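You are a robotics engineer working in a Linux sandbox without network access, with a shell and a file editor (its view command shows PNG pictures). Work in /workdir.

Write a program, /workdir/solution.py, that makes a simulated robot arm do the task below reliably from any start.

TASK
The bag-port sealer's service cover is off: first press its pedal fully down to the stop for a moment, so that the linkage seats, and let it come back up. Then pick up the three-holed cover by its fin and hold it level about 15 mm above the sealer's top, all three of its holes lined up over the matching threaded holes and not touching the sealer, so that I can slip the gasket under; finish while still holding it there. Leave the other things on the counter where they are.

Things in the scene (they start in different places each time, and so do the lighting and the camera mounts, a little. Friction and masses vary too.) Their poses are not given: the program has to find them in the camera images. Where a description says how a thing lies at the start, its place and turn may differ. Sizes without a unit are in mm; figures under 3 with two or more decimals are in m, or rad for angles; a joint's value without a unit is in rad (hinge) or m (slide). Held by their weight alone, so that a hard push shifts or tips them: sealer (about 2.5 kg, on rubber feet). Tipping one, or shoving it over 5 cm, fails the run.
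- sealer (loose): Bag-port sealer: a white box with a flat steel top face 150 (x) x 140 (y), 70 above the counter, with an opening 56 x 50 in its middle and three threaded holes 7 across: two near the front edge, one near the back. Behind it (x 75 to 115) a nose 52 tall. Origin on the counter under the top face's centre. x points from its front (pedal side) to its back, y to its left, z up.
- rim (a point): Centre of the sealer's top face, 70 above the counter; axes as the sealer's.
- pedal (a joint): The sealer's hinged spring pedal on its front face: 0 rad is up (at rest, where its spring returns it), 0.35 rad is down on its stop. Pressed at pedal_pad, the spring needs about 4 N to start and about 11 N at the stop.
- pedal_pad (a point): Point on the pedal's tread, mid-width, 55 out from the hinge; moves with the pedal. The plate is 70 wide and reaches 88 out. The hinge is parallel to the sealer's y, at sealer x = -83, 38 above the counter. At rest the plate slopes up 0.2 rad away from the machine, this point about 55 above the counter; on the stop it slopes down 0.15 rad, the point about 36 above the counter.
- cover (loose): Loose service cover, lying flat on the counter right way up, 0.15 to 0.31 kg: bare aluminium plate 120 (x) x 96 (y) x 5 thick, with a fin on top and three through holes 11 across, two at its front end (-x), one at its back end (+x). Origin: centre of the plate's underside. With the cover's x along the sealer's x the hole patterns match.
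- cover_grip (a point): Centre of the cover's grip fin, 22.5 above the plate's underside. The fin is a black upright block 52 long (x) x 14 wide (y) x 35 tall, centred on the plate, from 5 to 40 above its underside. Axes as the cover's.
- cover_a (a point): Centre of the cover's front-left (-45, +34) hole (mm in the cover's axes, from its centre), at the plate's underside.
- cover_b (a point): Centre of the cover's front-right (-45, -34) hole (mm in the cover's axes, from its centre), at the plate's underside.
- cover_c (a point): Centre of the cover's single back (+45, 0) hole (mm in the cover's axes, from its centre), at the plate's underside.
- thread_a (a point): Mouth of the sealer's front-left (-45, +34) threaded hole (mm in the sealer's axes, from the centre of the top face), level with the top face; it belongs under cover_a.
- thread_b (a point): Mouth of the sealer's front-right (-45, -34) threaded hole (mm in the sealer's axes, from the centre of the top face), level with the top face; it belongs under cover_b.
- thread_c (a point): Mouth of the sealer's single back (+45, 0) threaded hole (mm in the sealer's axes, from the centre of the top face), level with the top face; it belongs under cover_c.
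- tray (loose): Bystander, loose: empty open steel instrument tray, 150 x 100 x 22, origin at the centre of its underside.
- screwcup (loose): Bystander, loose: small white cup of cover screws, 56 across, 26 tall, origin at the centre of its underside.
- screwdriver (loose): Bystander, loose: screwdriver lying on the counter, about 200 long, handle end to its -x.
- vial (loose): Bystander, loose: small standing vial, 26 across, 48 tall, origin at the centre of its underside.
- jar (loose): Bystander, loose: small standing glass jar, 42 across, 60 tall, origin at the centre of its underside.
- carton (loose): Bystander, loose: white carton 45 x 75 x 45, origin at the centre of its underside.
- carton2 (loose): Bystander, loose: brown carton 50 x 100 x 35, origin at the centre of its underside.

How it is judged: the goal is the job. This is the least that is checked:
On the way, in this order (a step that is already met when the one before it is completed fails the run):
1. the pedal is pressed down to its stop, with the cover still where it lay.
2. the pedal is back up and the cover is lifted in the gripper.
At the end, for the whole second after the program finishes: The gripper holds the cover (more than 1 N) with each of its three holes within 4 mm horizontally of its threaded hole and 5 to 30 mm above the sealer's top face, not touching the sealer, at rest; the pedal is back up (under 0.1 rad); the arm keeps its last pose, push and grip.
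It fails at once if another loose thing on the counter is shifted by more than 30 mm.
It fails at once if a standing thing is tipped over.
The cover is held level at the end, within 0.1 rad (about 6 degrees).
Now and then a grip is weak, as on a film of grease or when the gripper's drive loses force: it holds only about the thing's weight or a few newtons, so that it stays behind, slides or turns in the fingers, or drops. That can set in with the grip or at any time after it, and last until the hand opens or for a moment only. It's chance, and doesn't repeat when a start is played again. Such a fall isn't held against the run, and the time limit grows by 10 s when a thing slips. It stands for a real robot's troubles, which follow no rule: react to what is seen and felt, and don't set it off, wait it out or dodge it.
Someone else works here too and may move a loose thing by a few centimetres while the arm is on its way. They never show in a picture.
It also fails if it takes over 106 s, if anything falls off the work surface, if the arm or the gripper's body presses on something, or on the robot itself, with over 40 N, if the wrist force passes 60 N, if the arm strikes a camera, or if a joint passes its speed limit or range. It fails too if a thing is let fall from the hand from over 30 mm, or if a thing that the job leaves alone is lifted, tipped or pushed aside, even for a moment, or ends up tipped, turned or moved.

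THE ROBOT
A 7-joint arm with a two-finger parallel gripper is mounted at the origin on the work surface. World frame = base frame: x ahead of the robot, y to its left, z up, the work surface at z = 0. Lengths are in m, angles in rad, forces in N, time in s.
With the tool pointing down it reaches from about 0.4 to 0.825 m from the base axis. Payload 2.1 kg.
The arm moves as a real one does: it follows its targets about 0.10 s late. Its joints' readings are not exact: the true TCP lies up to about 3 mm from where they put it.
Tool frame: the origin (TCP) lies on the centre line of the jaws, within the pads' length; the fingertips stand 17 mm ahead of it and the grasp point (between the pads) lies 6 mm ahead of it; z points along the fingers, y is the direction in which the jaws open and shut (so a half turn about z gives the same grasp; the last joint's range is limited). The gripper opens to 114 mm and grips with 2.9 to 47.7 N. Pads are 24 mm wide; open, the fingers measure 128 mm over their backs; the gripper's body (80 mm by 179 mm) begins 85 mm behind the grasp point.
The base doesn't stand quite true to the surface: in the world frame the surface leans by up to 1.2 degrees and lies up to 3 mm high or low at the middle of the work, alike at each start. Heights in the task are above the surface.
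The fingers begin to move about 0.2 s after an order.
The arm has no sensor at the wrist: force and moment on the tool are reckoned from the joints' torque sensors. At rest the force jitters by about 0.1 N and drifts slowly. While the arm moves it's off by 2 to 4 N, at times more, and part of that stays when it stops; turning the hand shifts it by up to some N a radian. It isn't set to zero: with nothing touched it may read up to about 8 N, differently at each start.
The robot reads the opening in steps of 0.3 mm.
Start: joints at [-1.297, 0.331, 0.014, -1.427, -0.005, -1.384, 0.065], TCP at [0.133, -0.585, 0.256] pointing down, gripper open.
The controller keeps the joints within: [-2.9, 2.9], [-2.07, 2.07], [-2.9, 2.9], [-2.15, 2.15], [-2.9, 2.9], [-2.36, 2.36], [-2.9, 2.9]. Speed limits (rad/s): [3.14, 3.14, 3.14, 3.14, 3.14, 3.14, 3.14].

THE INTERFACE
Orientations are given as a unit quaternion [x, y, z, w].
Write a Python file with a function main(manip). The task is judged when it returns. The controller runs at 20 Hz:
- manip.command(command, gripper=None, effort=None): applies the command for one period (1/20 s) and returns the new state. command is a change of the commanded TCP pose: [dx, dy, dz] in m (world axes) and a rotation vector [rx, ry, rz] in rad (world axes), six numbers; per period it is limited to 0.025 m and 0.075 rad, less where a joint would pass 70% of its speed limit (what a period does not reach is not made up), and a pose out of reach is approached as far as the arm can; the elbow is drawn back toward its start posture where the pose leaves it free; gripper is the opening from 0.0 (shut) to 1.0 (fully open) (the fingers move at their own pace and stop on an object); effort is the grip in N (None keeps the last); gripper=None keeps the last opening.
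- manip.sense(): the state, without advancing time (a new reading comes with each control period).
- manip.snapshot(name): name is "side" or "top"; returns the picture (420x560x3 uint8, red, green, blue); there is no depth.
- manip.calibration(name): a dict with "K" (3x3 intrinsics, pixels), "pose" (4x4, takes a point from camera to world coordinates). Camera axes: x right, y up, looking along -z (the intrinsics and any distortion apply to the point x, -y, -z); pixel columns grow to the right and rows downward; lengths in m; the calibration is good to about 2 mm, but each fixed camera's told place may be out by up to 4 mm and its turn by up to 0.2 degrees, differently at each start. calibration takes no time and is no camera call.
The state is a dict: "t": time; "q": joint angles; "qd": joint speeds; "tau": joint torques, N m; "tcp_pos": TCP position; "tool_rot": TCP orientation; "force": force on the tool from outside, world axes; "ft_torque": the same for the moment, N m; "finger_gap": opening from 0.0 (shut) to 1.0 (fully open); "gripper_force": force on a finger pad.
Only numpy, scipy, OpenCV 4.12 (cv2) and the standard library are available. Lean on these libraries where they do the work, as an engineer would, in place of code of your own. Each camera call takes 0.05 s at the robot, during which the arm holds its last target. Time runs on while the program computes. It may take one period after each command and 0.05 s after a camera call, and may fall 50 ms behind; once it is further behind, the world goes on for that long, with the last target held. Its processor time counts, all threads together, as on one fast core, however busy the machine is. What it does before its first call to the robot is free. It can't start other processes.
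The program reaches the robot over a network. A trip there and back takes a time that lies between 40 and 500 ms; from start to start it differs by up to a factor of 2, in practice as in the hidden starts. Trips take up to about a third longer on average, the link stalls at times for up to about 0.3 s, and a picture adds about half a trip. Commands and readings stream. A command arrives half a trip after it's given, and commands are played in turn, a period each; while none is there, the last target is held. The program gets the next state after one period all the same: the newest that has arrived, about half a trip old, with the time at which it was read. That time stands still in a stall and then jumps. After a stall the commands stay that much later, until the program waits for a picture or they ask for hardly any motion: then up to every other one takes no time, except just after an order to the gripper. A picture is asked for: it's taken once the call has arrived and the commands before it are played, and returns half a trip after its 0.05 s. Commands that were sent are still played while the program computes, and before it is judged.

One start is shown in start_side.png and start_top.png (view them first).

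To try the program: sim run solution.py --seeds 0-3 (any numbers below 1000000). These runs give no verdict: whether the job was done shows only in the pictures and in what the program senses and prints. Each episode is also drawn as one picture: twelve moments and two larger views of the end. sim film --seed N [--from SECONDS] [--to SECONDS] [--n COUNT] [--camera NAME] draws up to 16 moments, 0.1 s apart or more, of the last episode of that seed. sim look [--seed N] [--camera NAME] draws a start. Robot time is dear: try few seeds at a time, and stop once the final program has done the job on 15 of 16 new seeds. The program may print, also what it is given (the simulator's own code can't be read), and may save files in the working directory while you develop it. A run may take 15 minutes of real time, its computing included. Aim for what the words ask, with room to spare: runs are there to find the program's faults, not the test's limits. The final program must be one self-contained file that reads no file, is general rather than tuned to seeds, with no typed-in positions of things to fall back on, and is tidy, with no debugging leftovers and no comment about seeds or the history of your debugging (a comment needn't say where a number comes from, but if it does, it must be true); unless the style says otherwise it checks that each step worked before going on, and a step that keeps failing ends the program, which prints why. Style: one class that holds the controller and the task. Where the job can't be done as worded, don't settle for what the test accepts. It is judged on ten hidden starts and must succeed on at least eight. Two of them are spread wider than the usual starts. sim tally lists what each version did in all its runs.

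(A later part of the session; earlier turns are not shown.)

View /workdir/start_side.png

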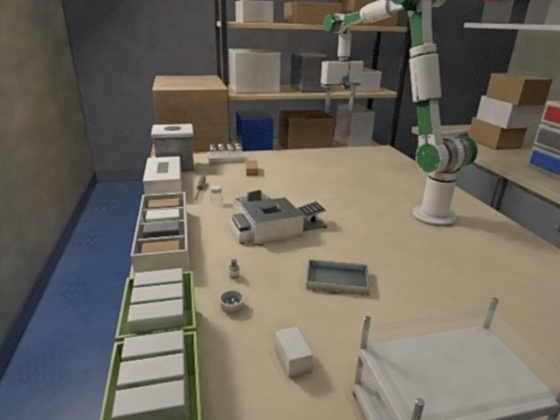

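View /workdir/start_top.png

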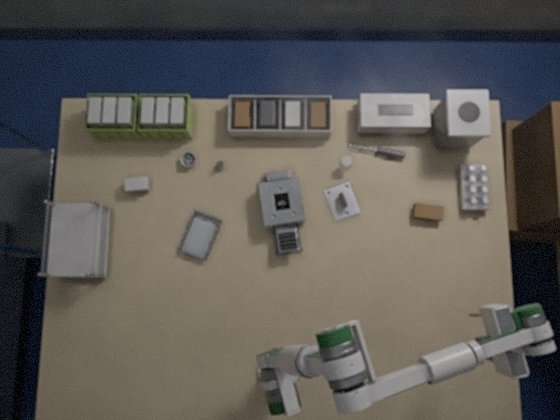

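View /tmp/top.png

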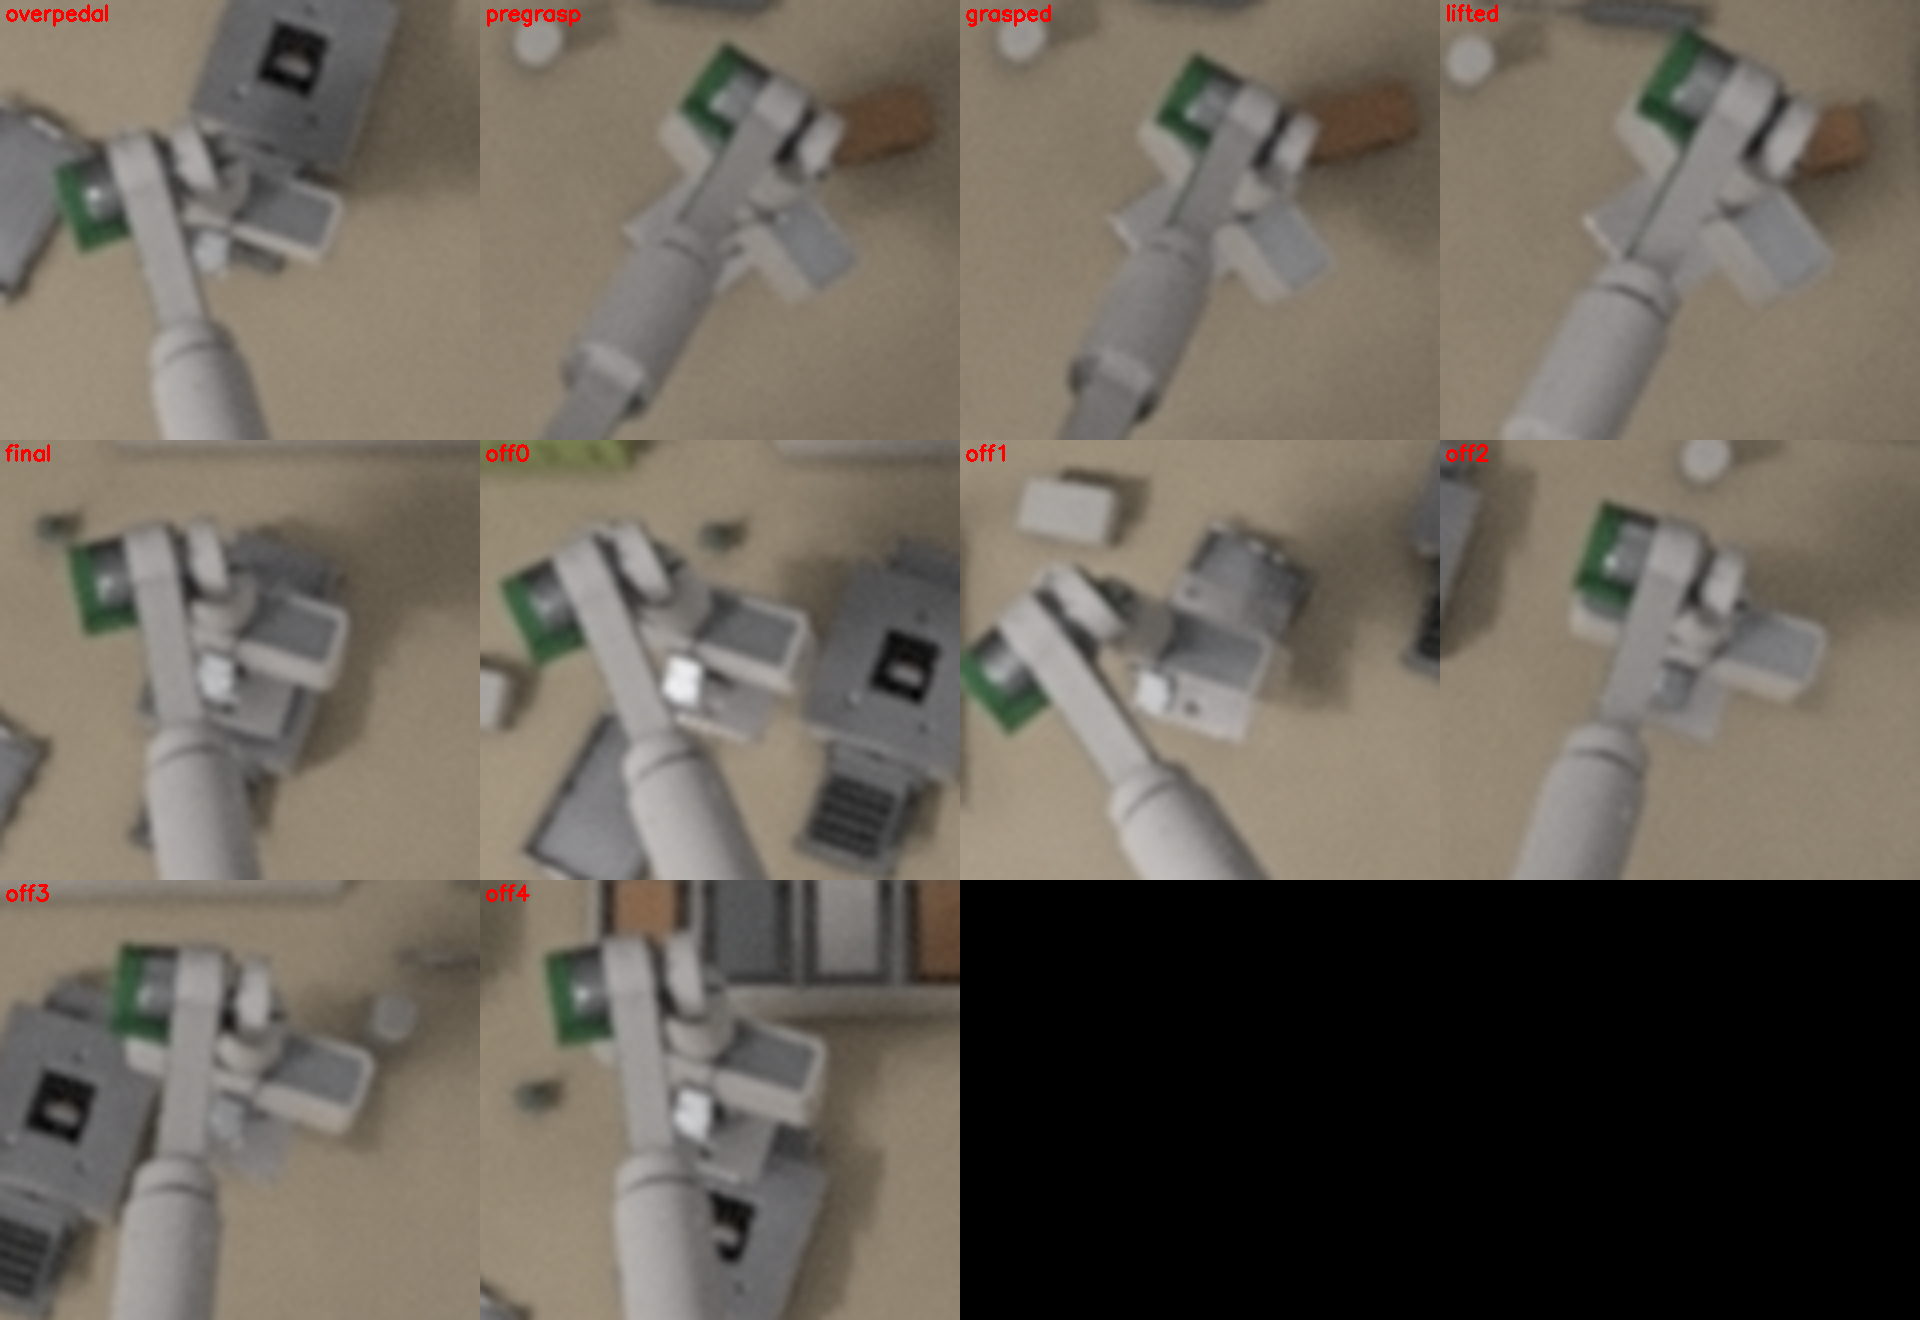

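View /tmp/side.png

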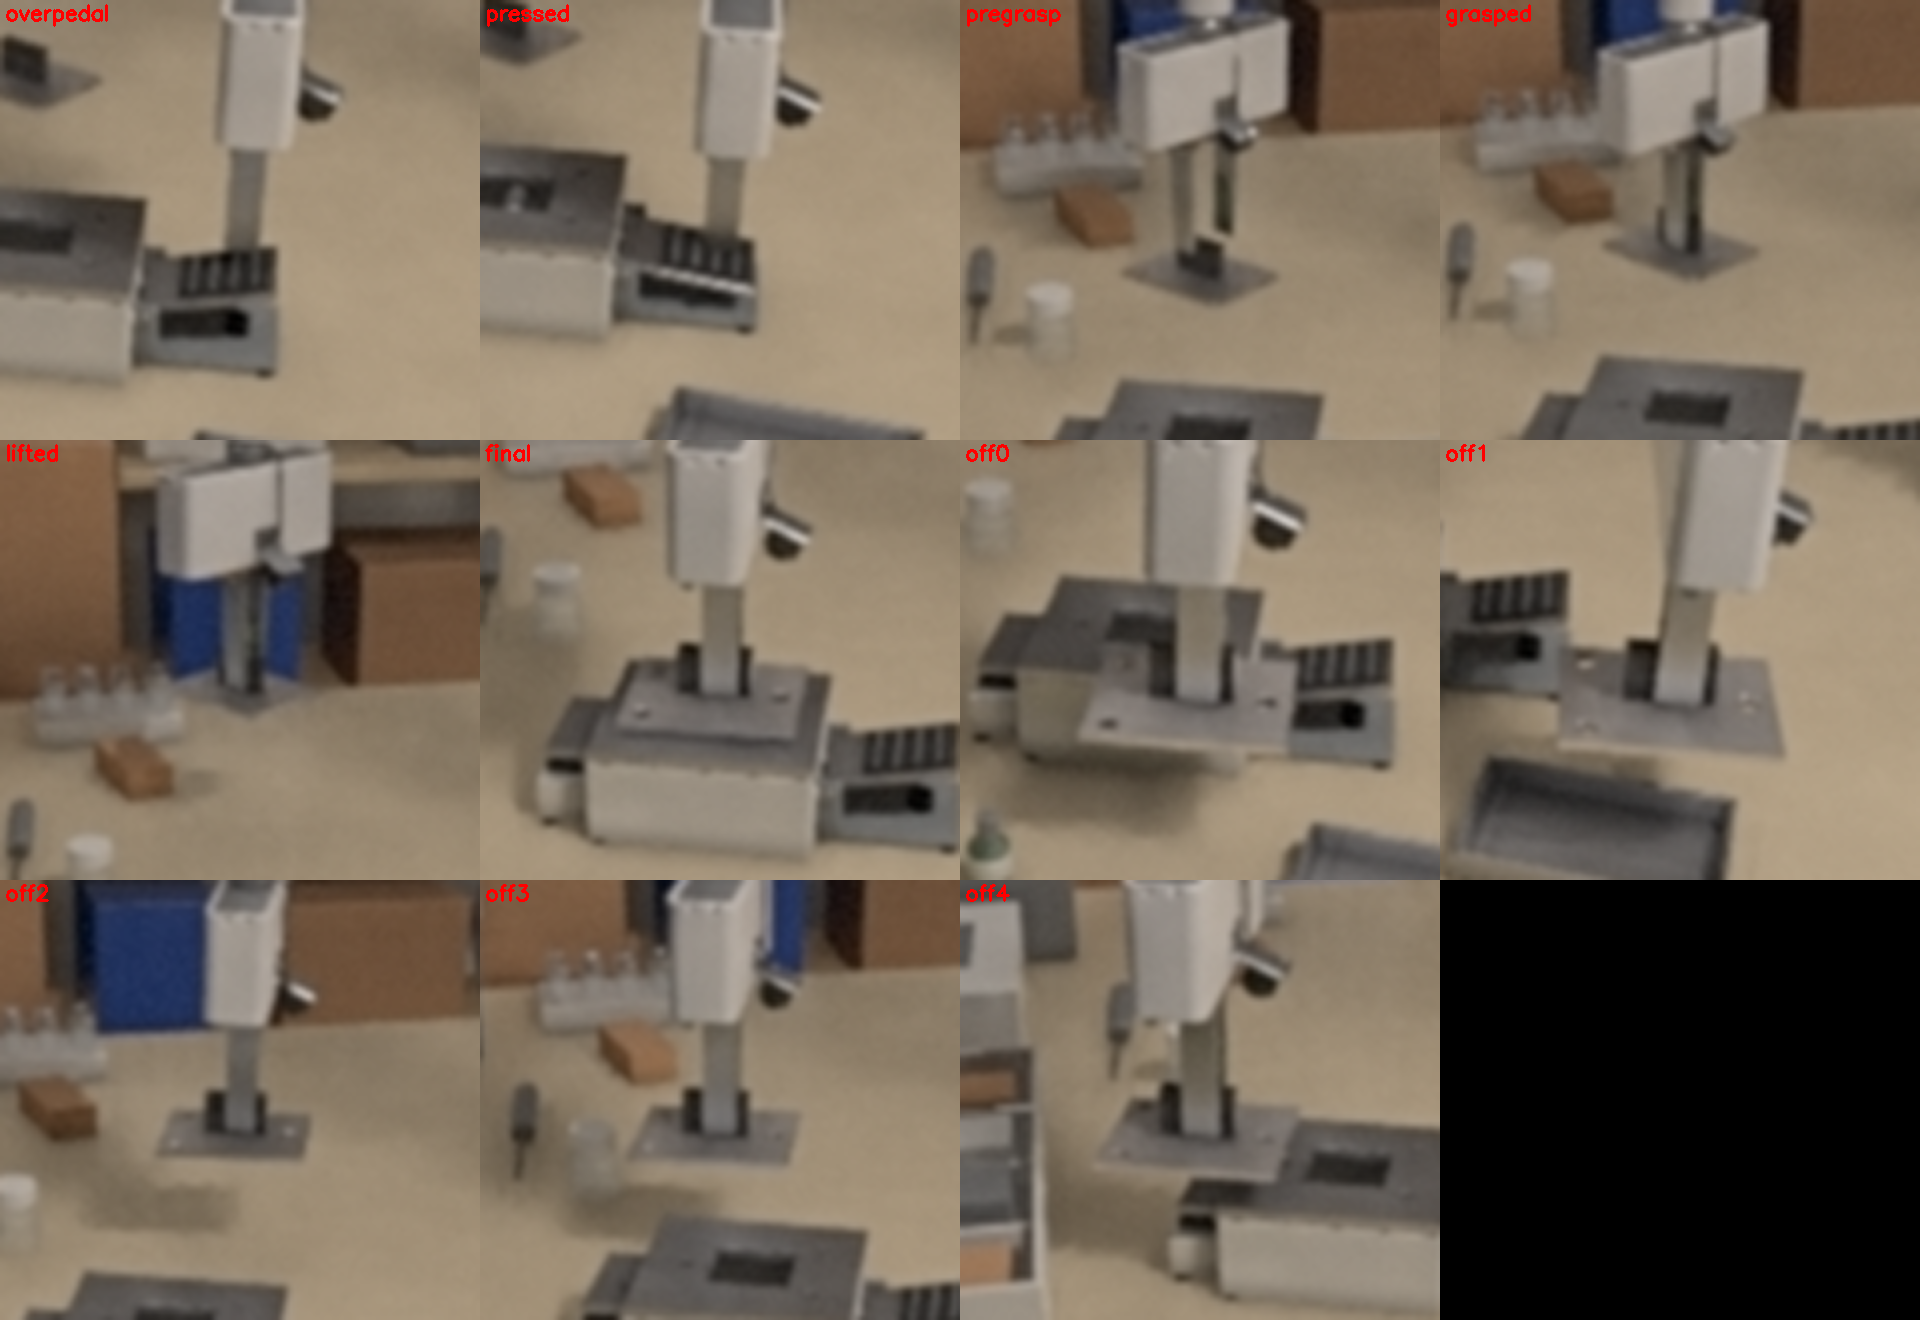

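```bash
cd /workdir; cat > dev/v2.py <<'E'
import pickle,numpy as np,cv2,sys
from scipy.spatial.transform import Rotation as R
np.set_printoptions(precision=3,suppress=True,linewidth=200)
cal,log,pics,S,Cv=pickle.load(open('data/p1.pkl','rb'))
for tag,n,im,s in pics:
    if n=='side':
        p=s['tcp_pos'];M=R.from_quat(s['tool_rot']).as_matrix();az=np.arctan2(p[1],p[0]);yaw=np.arctan2(M[1,0],M[0,0])
        print(tag,p,'r',np.hypot(*p[:2]).round(3),s['q'],'az-yaw',round(az-yaw,3),M[:,2]*1e3,np.abs(s['qd']).max())
def ray(c,u,v):
    d=c['pose'][:3,:3]@np.array([(u-c['K'][0,2])/c['K'][0,0],-(v-c['K'][1,2])/c['K'][1,1],-1]);return c['pose'][:3,3],d/np.linalg.norm(d)
cv2.imwrite('/tmp/a.png',cv2.resize(np.hstack([pics[0][2],pics[1][2]])[...,::-1],None,fx=1.7,fy=1.7))
E
python3 dev/v2.py
```

View /tmp/a.png

```text
start [ 0.136 -0.582  0.253] r 0.598 [-1.295  0.331  0.017 -1.431  0.    -1.384  0.066] az-yaw 0.004 [   4.011    6.319 -999.972] 0.001262778587781098
overpedal [0.462 0.107 0.087] r 0.474 [ 0.147  0.201  0.185 -2.005 -0.055 -0.938  0.677] az-yaw 0.544 [   3.596   -6.601 -999.972] 0.001368730131254243
pressed [0.46  0.108 0.052] r 0.473 [ 0.359  0.286 -0.054 -1.999  0.012 -0.858  0.615] az-yaw 0.545 [   1.338   -5.942 -999.981] 0.001220128338225412
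pregrasp [ 0.523 -0.373  0.044] r 0.642 [-0.476  0.602 -0.118 -1.541  0.071 -1.     0.333] az-yaw 0.326 [  -1.093   -7.433 -999.972] 0.0016552674728862453
grasped [ 0.523 -0.373  0.019] r 0.642 [-0.566  0.607  0.011 -1.582 -0.016 -0.95   0.404] az-yaw 0.332 [  -1.142   -7.48  -999.971] 0.0012249008904566389
lifted [ 0.523 -0.373  0.153] r 0.642 [-0.57   0.473  0.017 -1.461 -0.016 -1.204  0.396] az-yaw 0.326 [  -0.385   -7.841 -999.969] 0.003951105179560274
final [0.595 0.063 0.104] r 0.598 [ 0.076  0.417  0.126 -1.661 -0.066 -1.065  0.54 ] az-yaw 0.423 [   3.66    -6.611 -999.971] 0.0020050995246234187
off0 [0.595 0.213 0.124] r 0.632 [ 0.313  0.462  0.129 -1.542 -0.071 -1.141  0.775] az-yaw 0.661 [   3.488   -6.632 -999.972] 0.0006573263874913698
off1 [0.445 0.313 0.124] r 0.544 [ 0.608  0.302  0.095 -1.775 -0.041 -1.068  1.035] az-yaw 0.931 [   3.418   -6.586 -999.972] 0.001370581713238704
off2 [ 0.495 -0.187  0.124] r 0.529 [-0.142  0.316 -0.177 -1.774  0.057 -1.052 -0.021] az-yaw -0.044 [   3.619   -6.742 -999.971] 0.0013106608472745513
off3 [ 0.595 -0.087  0.124] r 0.601 [-0.031  0.432 -0.065 -1.599  0.023 -1.108  0.216] az-yaw 0.172 [   3.281   -6.678 -999.972] 0.0011008881824041234
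off4 [0.695 0.063 0.124] r 0.698 [ 0.126  0.605  0.033 -1.321 -0.028 -1.215  0.48 ] az-yaw 0.408 [   3.249   -6.723 -999.972] 0.0011866492378101445
```

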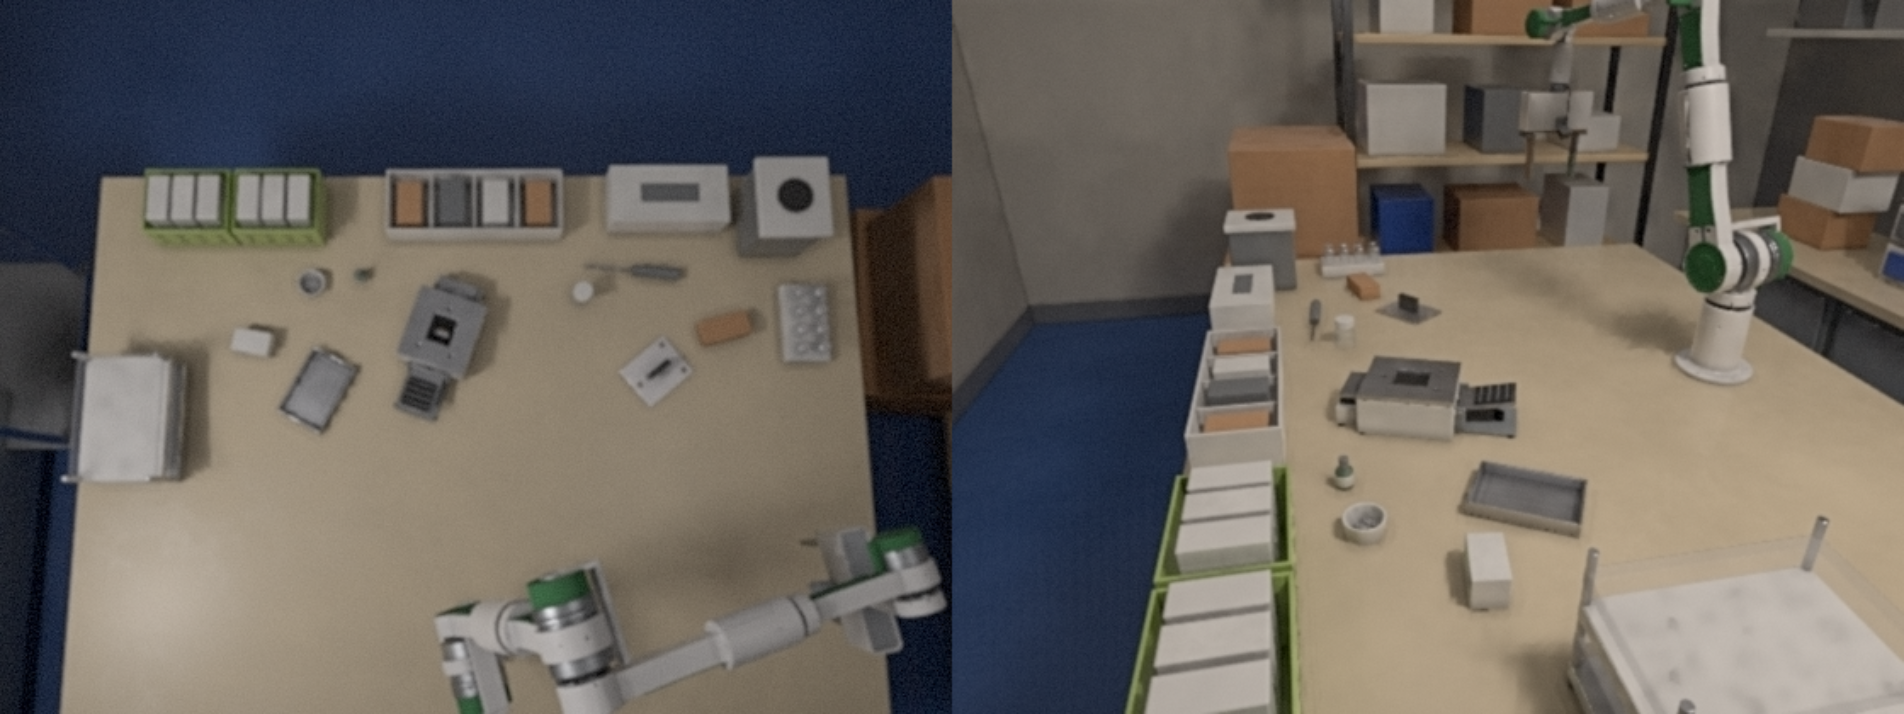

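```bash
cd /workdir; cat > dev/vision.py <<'E'
import itertools
import cv2
import numpy as np
from scipy.optimize import least_squares
from scipy.spatial.transform import Rotation

MM = 1e-3
UP = np.array([0.0, 0.0, 1.0])

SEALER_HEIGHT = 70 * MM
SEALER_BODY = np.array([[-75, -70, -70], [75, 70, 0]]) * MM
OPENING = np.array([[-28, -25, 0], [28, 25, 0]]) * MM
PLATE = np.array([[-60, -48, 0], [60, 48, 5]]) * MM
FIN = np.array([[-26, -7, 5], [26, 7, 40]]) * MM
HOLES = np.array([[-45, 34, 4], [-45, -34, 4], [45, 0, 4]]) * MM
CELL = 4 * MM
MAP_X = np.arange(0.2, 0.9, CELL)
MAP_Y = np.arange(-0.66, 0.66, CELL)

class V:
    @staticmethod
    def pose(position=(0, 0, 0), turn=(0, 0, 0)):
        T = np.eye(4)
        T[:3, :3] = Rotation.from_rotvec(turn).as_matrix()
        T[:3, 3] = position
        return T

    @staticmethod
    def apply(T, points):
        return np.asarray(points) @ T[:3, :3].T + T[:3, 3]

    @staticmethod
    def yaw(T):
        return np.arctan2(T[1, 0], T[0, 0])

    def project(self, name, points):
        K, T = self.cameras[name]["K"], self.cameras[name]["pose"]
        p = (points - T[:3, 3]) @ T[:3, :3] * (1, -1, -1)
        return p[..., :2] / p[..., 2:] * (K[0, 0], K[1, 1]) + K[:2, 2]

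    @staticmethod
    def sample(image, pixels):
        grid = pixels.reshape(-1, pixels.shape[-2], 2).astype(np.float32)
        values = cv2.remap(image, grid, None, cv2.INTER_CUBIC, borderMode=cv2.BORDER_REPLICATE)
        return values.reshape(pixels.shape[:-1] + image.shape[2:])

    @staticmethod
    def view(name, rgb):
        rgb = rgb.astype(np.float32)
        tones = np.dstack([rgb.mean(2), rgb[..., 0] - rgb[..., 2]])
        smooth = cv2.GaussianBlur(tones, (0, 0), 0.6)
        slopes = np.dstack([cv2.Sobel(smooth, -1, 1, 0, ksize=1), cv2.Sobel(smooth, -1, 0, 1, ksize=1)]) / 2
        return {"name": name, "tones": tones, "slopes": slopes}

    # coarse
    def overhead(self, image, height):
        x, y = np.meshgrid(MAP_X, MAP_Y, indexing="ij")
        return self.sample(image, self.project("top", np.dstack([x, y, np.full_like(x, height)])))

    def greyness(self, view):
        light, tan = view["tones"].transpose(2, 0, 1)
        tan = tan / (light + 10)
        grey = (0.85 - tan / np.median(self.overhead(tan, 0))) / 0.5
        return np.clip(grey, 0, 1), np.log(light + 10)

    @staticmethod
    def region_mean(image, yaw, rectangles):
        reach = max(np.hypot(max(abs(x0), abs(x1)), max(abs(y0), abs(y1))) for _, x0, x1, y0, y1 in rectangles)
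        cell = CELL / MM
        n = int(reach / cell) + 1
        u, v = np.mgrid[-n:n + 1, -n:n + 1] * cell
        x, y = np.cos(yaw) * u + np.sin(yaw) * v, np.cos(yaw) * v - np.sin(yaw) * u
        kernel = sum(sign * np.clip(np.minimum(x - x0, x1 - x) / cell + 0.5, 0, 1)
                     * np.clip(np.minimum(y - y0, y1 - y) / cell + 0.5, 0, 1)
                     for sign, x0, x1, y0, y1 in rectangles)
        return cv2.filter2D(image, -1, (kernel / kernel.sum()).astype(np.float32))

    def peaks(self, score_at, yaws, height, count):
        scores = np.array([score_at(yaw) for yaw in yaws])
        best = scores.max(0)
        found = []
        for _ in range(count):
            i, j = np.unravel_index(best.argmax(), best.shape)
            found.append(self.pose((MAP_X[i], MAP_Y[j], height), UP * yaws[scores[:, i, j].argmax()]))
            cv2.circle(best, (int(j), int(i)), int(0.03 / CELL), -9.0, -1)
        return found

    def sealer_guesses(self, view, height):
        grey, light = (self.overhead(image, height) for image in self.greyness(view))
        face = [(1, -72, 72, -67, 67), (-1, -33, 33, -30, 30)]
        beside = [(1, -75, 90, 78, 92), (1, -75, 90, -92, -78), (1, -130, -85, 55, 85), (1, -130, -85, -85, -55)]
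        mean = self.region_mean
        def score_at(yaw):
            face_light = mean(light, yaw, face)
            return (mean(grey, yaw, face) - mean(grey, yaw, beside)
                    + np.clip(face_light - mean(light, yaw, [(1, -26, 26, -23, 23)]), -1, 0.6)
                    + 0.5 * mean(grey, yaw, [(1, -168, -90, -33, 33), (1, 80, 110, -40, 40)])
                    + 0.5 * np.clip(face_light - mean(light, yaw, [(1, -160, -110, -27, 27)]), -1, 0.4))
        return self.peaks(score_at, np.radians(np.arange(-90, 91, 6)), height, 1)

    def cover_guesses(self, view, height):
        grey, light = self.greyness(view)
        fin_light = self.overhead(light, height + 0.03)
        grey, light = (self.overhead(image, height + 0.005) for image in (grey, light))
        face = [(1, -57, 57, -45, 45), (-1, -34, 34, -18, 18)]
        around = [(1, -74, 74, -62, 62), (-1, -63, 63, -51, 51)]
        mean = self.region_mean
        def score_at(yaw):
            fin = mean(light, yaw, face) - mean(fin_light, yaw, [(1, -24, 24, -6, 6)])
            return mean(grey, yaw, face) - mean(grey, yaw, around) + 1.5 * np.clip(fin, -1, 0.5)
        return self.peaks(score_at, np.radians(np.arange(-90, 90, 6)), height, 5)

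    # fine
    @staticmethod
    def rim(box):
        (x0, y0, _), (x1, y1, z) = box
        corners = np.array([[x0, y0, z], [x1, y0, z], [x1, y1, z], [x0, y1, z]])
        return list(zip(corners, np.roll(corners, -1, 0)))

    @staticmethod
    def silhouette(box, eye):
        facing = np.array([eye < box[0], eye > box[1]])
        lines = []
        for along, (i, j) in itertools.product(range(3), itertools.product((0, 1), repeat=2)):
            a, b = (along + 1) % 3, (along + 2) % 3
            if facing[i, a] != facing[j, b]:
                ends = box.copy()
                ends[:, a], ends[:, b] = box[i, a], box[j, b]
                lines.append(ends)
        return lines

    def outline(self, thing, T, name, screens=()):
        eye = self.cameras[name]["pose"][:3, 3]
        local_eye = self.apply(np.linalg.inv(T), eye)
        if thing == "sealer":
            parts = [(self.rim(SEALER_BODY), np.zeros(3), False), (self.rim(OPENING), np.zeros(3), True)]
        else:
            plate = []
            for a, b in self.rim(PLATE):
                wall_seen = np.cross(b - a, UP) @ (local_eye - a) > 0
                plate.append(np.array([a, b]) - wall_seen * UP * PLATE[1, 2] / 2)
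            parts = [(plate, PLATE.mean(0), False), (self.silhouette(FIN, local_eye), FIN.mean(0), True)]
        rows = []
        for lines, centre, dark in parts:
            for a, b in lines:
                ua, ub, uc = self.project(name, self.apply(T, [a, b, centre]))
                length = np.linalg.norm(ub - ua)
                count = int((length - 1) / 2.5)
                if count < 1:
                    continue
                along = (ub - ua) / length
                normal = np.array([along[1], -along[0]])
                normal *= np.sign(normal @ (ua - uc))
                for share in 0.5 + (np.arange(count) - (count - 1) / 2) * 2.5 / length:
                    rows.append([*(a + share * (b - a)), *normal, dark])
        rows = np.array(rows)
        seen = np.ones(len(rows), bool)
        points = self.apply(T, rows[:, :3])
        for frame, box in screens:
            seen &= ~self.hidden(points, eye, frame, box)
        if thing == "cover":
            seen &= (rows[:, 5] > 0) | ~self.hidden(points, eye, T, FIN + [[-4 * MM], [4 * MM]])
        return rows[seen, :3], rows[seen, 3:5], rows[seen, 5] > 0

    def hidden(self, points, eye, frame, box):
        inverse = np.linalg.inv(frame)
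        start = self.apply(inverse, points)
        shares = (box[:, None] - start) / (self.apply(inverse, eye) - start)
        enter, leave = shares.min(0).max(1), shares.max(0).min(1)
        return (enter < leave) & (leave > 0)

    def contrast(self, view, pixels, normals, dark):
        """pixels: (..., n, 2)"""
        along = normals[:, ::-1] * (1, -1)
        slopes = sum(self.sample(view["slopes"], pixels + shift * along) for shift in (-0.7, 0.7)) / 2
        across = slopes[..., :2] * normals[:, :1] + slopes[..., 2:] * normals[:, 1:]
        return np.where(dark, np.maximum(across[..., 0], 0), np.linalg.norm(across, axis=-1))

    def search(self, view, thing, T, ranges, screens=()):
        points, normals, dark = self.outline(thing, T, view["name"], screens)
        shifts = np.array(list(itertools.product(*ranges)))
        turned = np.einsum("kij,nj->kni", Rotation.from_rotvec(shifts[:, 3:]).as_matrix(), points)
        pixels = self.project(view["name"], self.apply(T, turned + shifts[:, None, :3]))
        strength = self.contrast(view, pixels, normals, dark)
        score = (strength / (strength + np.where(dark, 12, 5)) * np.where(dark, 2, 1)).mean(1)
        best = shifts[score.argmax()]
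        return T @ self.pose(best[:3], best[3:])

    def fit(self, views, thing, T, slack, screens=()):
        """slack: six standard deviations in the thing's own axes; zero keeps that one fixed."""
        slack = np.array(slack, float)
        free = np.flatnonzero(slack)
        def placed(x):
            shift = np.zeros(6)
            shift[free] = x * slack[free]
            return T @ self.pose(shift[:3], shift[3:])
        x = np.zeros(len(free))
        for reach in (2.5, 1.5, 1.5):
            matches = [self.match(view, thing, placed(x), reach, screens) for view in views]
            def misses(x):
                return np.concatenate([((self.project(m["name"], self.apply(placed(x), m["points"])) - m["pixels"]) * m["normals"]).sum(1) for m in matches])
            weights = np.concatenate([m["weights"] for m in matches])
            x = least_squares(lambda x: np.r_[misses(x) * weights / 0.35, x], x, loss="soft_l1", xtol=1e-3, ftol=1e-4).x
        dark = np.concatenate([m["dark"] for m in matches])
        good = (np.abs(misses(x)) < 0.9) & (weights > 0.3)
        self.dbg = (matches, misses(x))
        return placed(x), (good[dark].mean() if dark.any() else 0, good[~dark].mean() if (~dark).any() else 0)

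    def match(self, view, thing, T, reach, screens):
        points, normals, dark = self.outline(thing, T, view["name"], screens)
        pixels = self.project(view["name"], self.apply(T, points))
        offsets = np.arange(-reach, reach + 0.01, 0.125)
        strength = self.contrast(view, pixels + offsets[:, None, None] * normals, normals, dark)
        peak = np.zeros_like(strength)
        peak[1:-1] = strength[1:-1] * (strength[1:-1] >= np.maximum(strength[:-2], strength[2:]))
        best = (peak * np.exp(-0.5 * (offsets[:, None] / reach) ** 2)).argmax(0)
        height = peak[best, np.arange(len(best))]
        return {"name": view["name"], "points": points, "normals": normals, "dark": dark,
                "pixels": pixels + offsets[best, None] * normals, "weights": height / (height + 8)}

    def hole_marks(self, view, T):
        angles = np.arange(8) * np.pi / 4
        ring = np.c_[np.cos(angles), np.sin(angles), 0 * angles]
        pattern = np.vstack([ring * 2 * MM, ring * 10.5 * MM])
        tones = self.sample(view["tones"], self.project(view["name"], self.apply(T, HOLES[:, None] + pattern)))
        inside, around = tones[:, :8], np.median(tones[:, 8:], 1, keepdims=True)
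        return np.sqrt(((inside - around) ** 2).sum(2).mean(1))

def draw(v, im, T, name, r=40, z=7):
    c = v.project(name, T[:3, 3]).round().astype(int)
    crop = cv2.resize(cv2.getRectSubPix(np.ascontiguousarray(im), (2 * r + 1, 2 * r + 1), (int(c[0]), int(c[1]))), None, fx=z, fy=z, interpolation=cv2.INTER_CUBIC)
    for m in v.dbg[0]:
        if m['name'] != name: continue
        f = lambda u: tuple(int(a) for a in ((u - c + r + .5) * z).round())
        for p, u, w in zip(v.project(name, v.apply(T, m['points'])), m['pixels'], m['weights']):
            cv2.circle(crop, f(p), 1, (0, 255, 0), -1)
            if w > .3: cv2.circle(crop, f(u), 1, (255, 0, 0), -1)
    return crop
def tile(t, n, f):
    while len(t) % n: t.append(t[0] * 0)
    cv2.imwrite(f, np.vstack([np.hstack(t[i:i + n]) for i in range(0, len(t), n)])[..., ::-1])
if __name__ == '__main__':
    import pickle, glob, time
    np.set_printoptions(precision=2, suppress=True, linewidth=200); cv2.setNumThreads(1)
    v = V(); v.cameras = pickle.load(open('data/p1.pkl', 'rb'))[0]
    A, B = [], []
    for s in range(40):
        im = cv2.imread(f'looks/top_{s}.png')[..., ::-1]; t = time.process_time()
        w = v.view('top', im)
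        S, q = v.fit([w], 'sealer', v.sealer_guesses(w, .07)[0], [.01, .01, 0, 0, 0, .1]); A.append(draw(v, im, S, 'top', 32, 5))
        res = []
        for g in v.cover_guesses(w, 0):
            C, qc = v.fit([w], 'cover', g, [.01, .01, 0, 0, 0, .1]); res.append((qc, C, draw(v, im, C, 'top', 26, 6)))
        C = res[0][1]; B.append(res[0][2])
        print(s, np.array(q), np.array([r[0] for r in res]).ravel(), v.hole_marks(w, C), v.hole_marks(w, C @ v.pose(turn=UP * np.pi)), round(time.process_time() - t, 2))
    tile(A[:24], 6, '/tmp/a.png'); tile(B[:24], 6, '/tmp/b.png')
E
OMP_NUM_THREADS=1 python3 dev/vision.py
```

View /tmp/a.png

View /tmp/b.png

```text
0 [0.95 0.89] [0.92 1.   0.08 0.54 0.58 0.5  0.33 0.59 0.42 0.24] [4.13 3.07 6.08] [42.38 38.34 43.29] 0.96
1 [0.82 0.89] [1.   0.78 0.17 0.46 0.36 0.98 0.36 0.91 0.36 1.  ] [5.06 4.58 1.92] [35.28 29.03 37.5 ] 0.91
2 [0.86 0.83] [0.75 0.72 0.17 0.33 0.42 0.39 0.42 0.37 0.42 0.24] [3.66 3.66 2.25] [16.28  7.15 22.92] 1.02
3 [0.95 0.84] [0.67 0.83 0.42 0.46 0.5  0.37 0.33 0.3  0.25 0.48] [3.08 4.54 2.98] [10.12  8.48 25.12] 1.04
4 [0.95 0.77] [0.92 0.96 0.08 0.46 0.43 0.95 0.67 0.37 0.08 0.48] [4.21 3.21 6.4 ] [35.67 42.49 42.64] 0.96
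5 [0.77 0.83] [0.5  1.   0.25 0.52 0.5  0.28 0.43 0.56 0.58 0.39] [63.79 61.52 41.36] [3.51 3.99 2.67] 0.96
6 [1.   0.95] [0.92 0.5  0.33 0.39 0.25 0.35 0.36 0.93 0.33 0.61] [16.12  5.81  8.9 ] [4.53 3.79 2.29] 0.98
7 [1.   0.92] [0.83 0.83 0.33 0.22 0.67 0.43 0.33 0.5  0.33 0.5 ] [4.24 4.99 3.77] [35.87 28.14 28.86] 0.96
8 [1.   0.91] [0.58 1.   0.08 0.48 0.42 0.43 0.42 0.37 0.42 0.37] [28.93 21.55 26.24] [5.98 3.09 2.82] 0.96
9 [0.86 0.76] [0.67 0.76 0.17 0.35 0.67 0.35 0.   0.64 0.33 0.43] [3.89 4.53 2.14] [22.04 16.53 13.1 ] 0.94
10 [0.95 0.92] [0.83 0.91 0.42 0.54 0.42 0.3  0.25 0.26 0.17 0.26] [3.52 3.46 4.7 ] [19.07 20.02 42.22] 0.98
11 [0.77 0.88] [0.58 0.91 0.17 0.52 0.43 0.93 0.33 0.37 0.36 0.95] [4.92 3.31 3.45] [11.31 11.98  9.91] 0.9
12 [0.73 0.89] [0.92 0.98 0.08 0.61 0.36 0.45 0.33 0.37 0.25 0.5 ] [4.13 4.84 7.4 ] [28.68 28.94 46.29] 0.93
13 [1.   0.89] [0.92 0.74 0.5  0.3  0.08 0.46 0.36 0.58 0.5  0.3 ] [31.86 30.99 19.92] [7.21 3.89 4.82] 0.97
14 [1.   0.97] [0.33 1.   0.17 0.28 0.85 0.36 0.5  0.46 0.5  0.28] [54.26 51.28 39.33] [4.81 4.29 5.33] 1.03
15 [1.   0.86] [0.83 1.   0.5  0.39 0.17 0.3  0.17 0.35 0.17 0.33] [3.   2.7  2.22] [40.26 41.86 31.3 ] 0.97
16 [1.   0.83] [0.92 0.89 0.   0.57 0.07 0.55 0.43 0.7  0.33 0.28] [40.47 59.42 40.46] [4.02 3.7  2.48] 0.99
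17 [0.95 0.83] [0.92 1.   0.08 0.28 0.42 0.24 0.33 0.48 0.42 0.35] [4.96 4.79 5.08] [34.22 34.01 46.96] 0.95
18 [0.86 0.94] [0.75 0.91 0.17 0.46 0.25 0.39 0.33 0.46 0.33 0.41] [7.8  3.63 2.57] [11.11 11.62 13.21] 0.93
19 [0.95 0.86] [0.92 0.93 0.43 0.73 0.25 0.72 0.57 0.55 0.   0.48] [14.24 13.6  22.25] [3.43 2.84 4.89] 0.99
20 [1.   0.92] [0.75 0.85 0.17 0.52 0.25 0.46 0.33 0.37 0.   0.37] [16.56 25.7  15.48] [4.17 5.7  3.39] 0.95
21 [1.   0.98] [0.83 0.98 0.43 0.73 0.43 0.8  0.43 0.43 0.43 0.8 ] [26.36 33.4  42.33] [ 5.09  4.98 14.46] 0.97
22 [0.95 1.  ] [1.   1.   0.08 0.78 0.33 0.26 0.17 0.35 0.   0.37] [6.24 6.28 2.15] [48.06 43.28 34.95] 0.96
23 [1.   0.87] [0.5  0.96 0.07 0.61 0.07 0.14 0.08 0.26 0.33 0.5 ] [45.23 55.29 56.3 ] [3.19 4.66 2.5 ] 1.0
24 [1.   0.85] [0.92 0.78 0.17 0.43 0.58 0.46 0.58 0.35 0.42 0.2 ] [4.06 5.55 1.64] [14.26  7.28  6.46] 0.99
25 [1.   0.79] [0.92 0.74 0.33 0.3  0.42 0.26 0.07 0.27 0.33 0.5 ] [28.57 24.56 35.65] [3.84 5.5  1.25] 0.92
26 [1.  0.9] [0.67 0.71 0.25 0.35 0.33 0.37 0.42 0.3  0.25 0.7 ] [4.66 5.74 1.97] [10.65 17.77 15.51] 0.96
27 [1.   0.95] [0.92 0.89 0.58 0.52 0.42 0.17 0.33 0.5  0.33 0.5 ] [ 3.93  7.86 16.71] [4.63 4.83 7.25] 0.9
28 [1.   0.87] [0.92 1.   0.43 0.73 0.5  0.3  0.17 0.46 0.36 0.7 ] [38.76 49.4  50.56] [4.98 5.35 2.82] 0.93
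29 [0.91 0.98] [0.58 0.96 0.5  0.3  0.43 0.58 0.58 0.46 0.5  0.3 ] [5.17 3.26 2.05] [32.31 30.54 31.24] 0.94
30 [1.   0.88] [0.92 0.98 0.58 0.57 0.08 0.41 0.43 0.7  0.07 0.57] [4.5  2.61 1.81] [29.75 35.4  22.49] 0.96
31 [0.77 0.92] [0.92 0.96 0.   0.57 0.5  0.43 0.42 0.7  0.75 0.33] [4.17 3.69 6.  ] [ 7.35 14.47 22.15] 0.96
32 [1.   0.95] [0.75 1.   0.   0.61 0.85 0.27 0.07 0.34 0.85 0.18] [83.56 82.72 74.72] [3.39 2.85 2.38] 1.02
33 [1.   0.87] [1.   0.8  0.08 0.46 0.85 0.23 0.54 0.23 0.33 0.68] [27.2  26.41 21.57] [3.21 2.96 1.06] 1.04
34 [1.   0.81] [0.67 0.96 0.42 0.26 0.25 0.5  0.67 0.57 0.75 0.09] [42.52 39.52 36.01] [3.48 4.21 3.99] 0.98
35 [1.   0.87] [0.67 0.67 0.36 0.93 0.36 0.61 0.21 0.25 0.43 0.66] [3.19 4.72 2.06] [10.98  5.83 15.57] 0.91
36 [1. 1.] [1.   0.76 0.25 0.33 0.42 0.22 0.42 0.33 0.5  0.3 ] [40.77 29.51 24.4 ] [5.62 5.34 4.01] 0.94
37 [0.82 0.83] [1.   0.83 0.08 0.28 0.43 0.77 0.58 0.39 0.42 0.41] [5.74 5.19 2.03] [20.96 29.42 27.4 ] 0.98
38 [1.   0.97] [0.92 0.91 0.08 0.28 0.85 0.41 0.42 0.22 0.   0.5 ] [4.25 2.4  4.53] [19.44 24.6  30.33] 0.97
39 [1.   0.83] [0.67 0.98 0.17 0.72 0.58 0.59 0.08 0.54 0.17 0.72] [53.66 47.97 50.96] [3.68 6.45 4.21] 0.93
```

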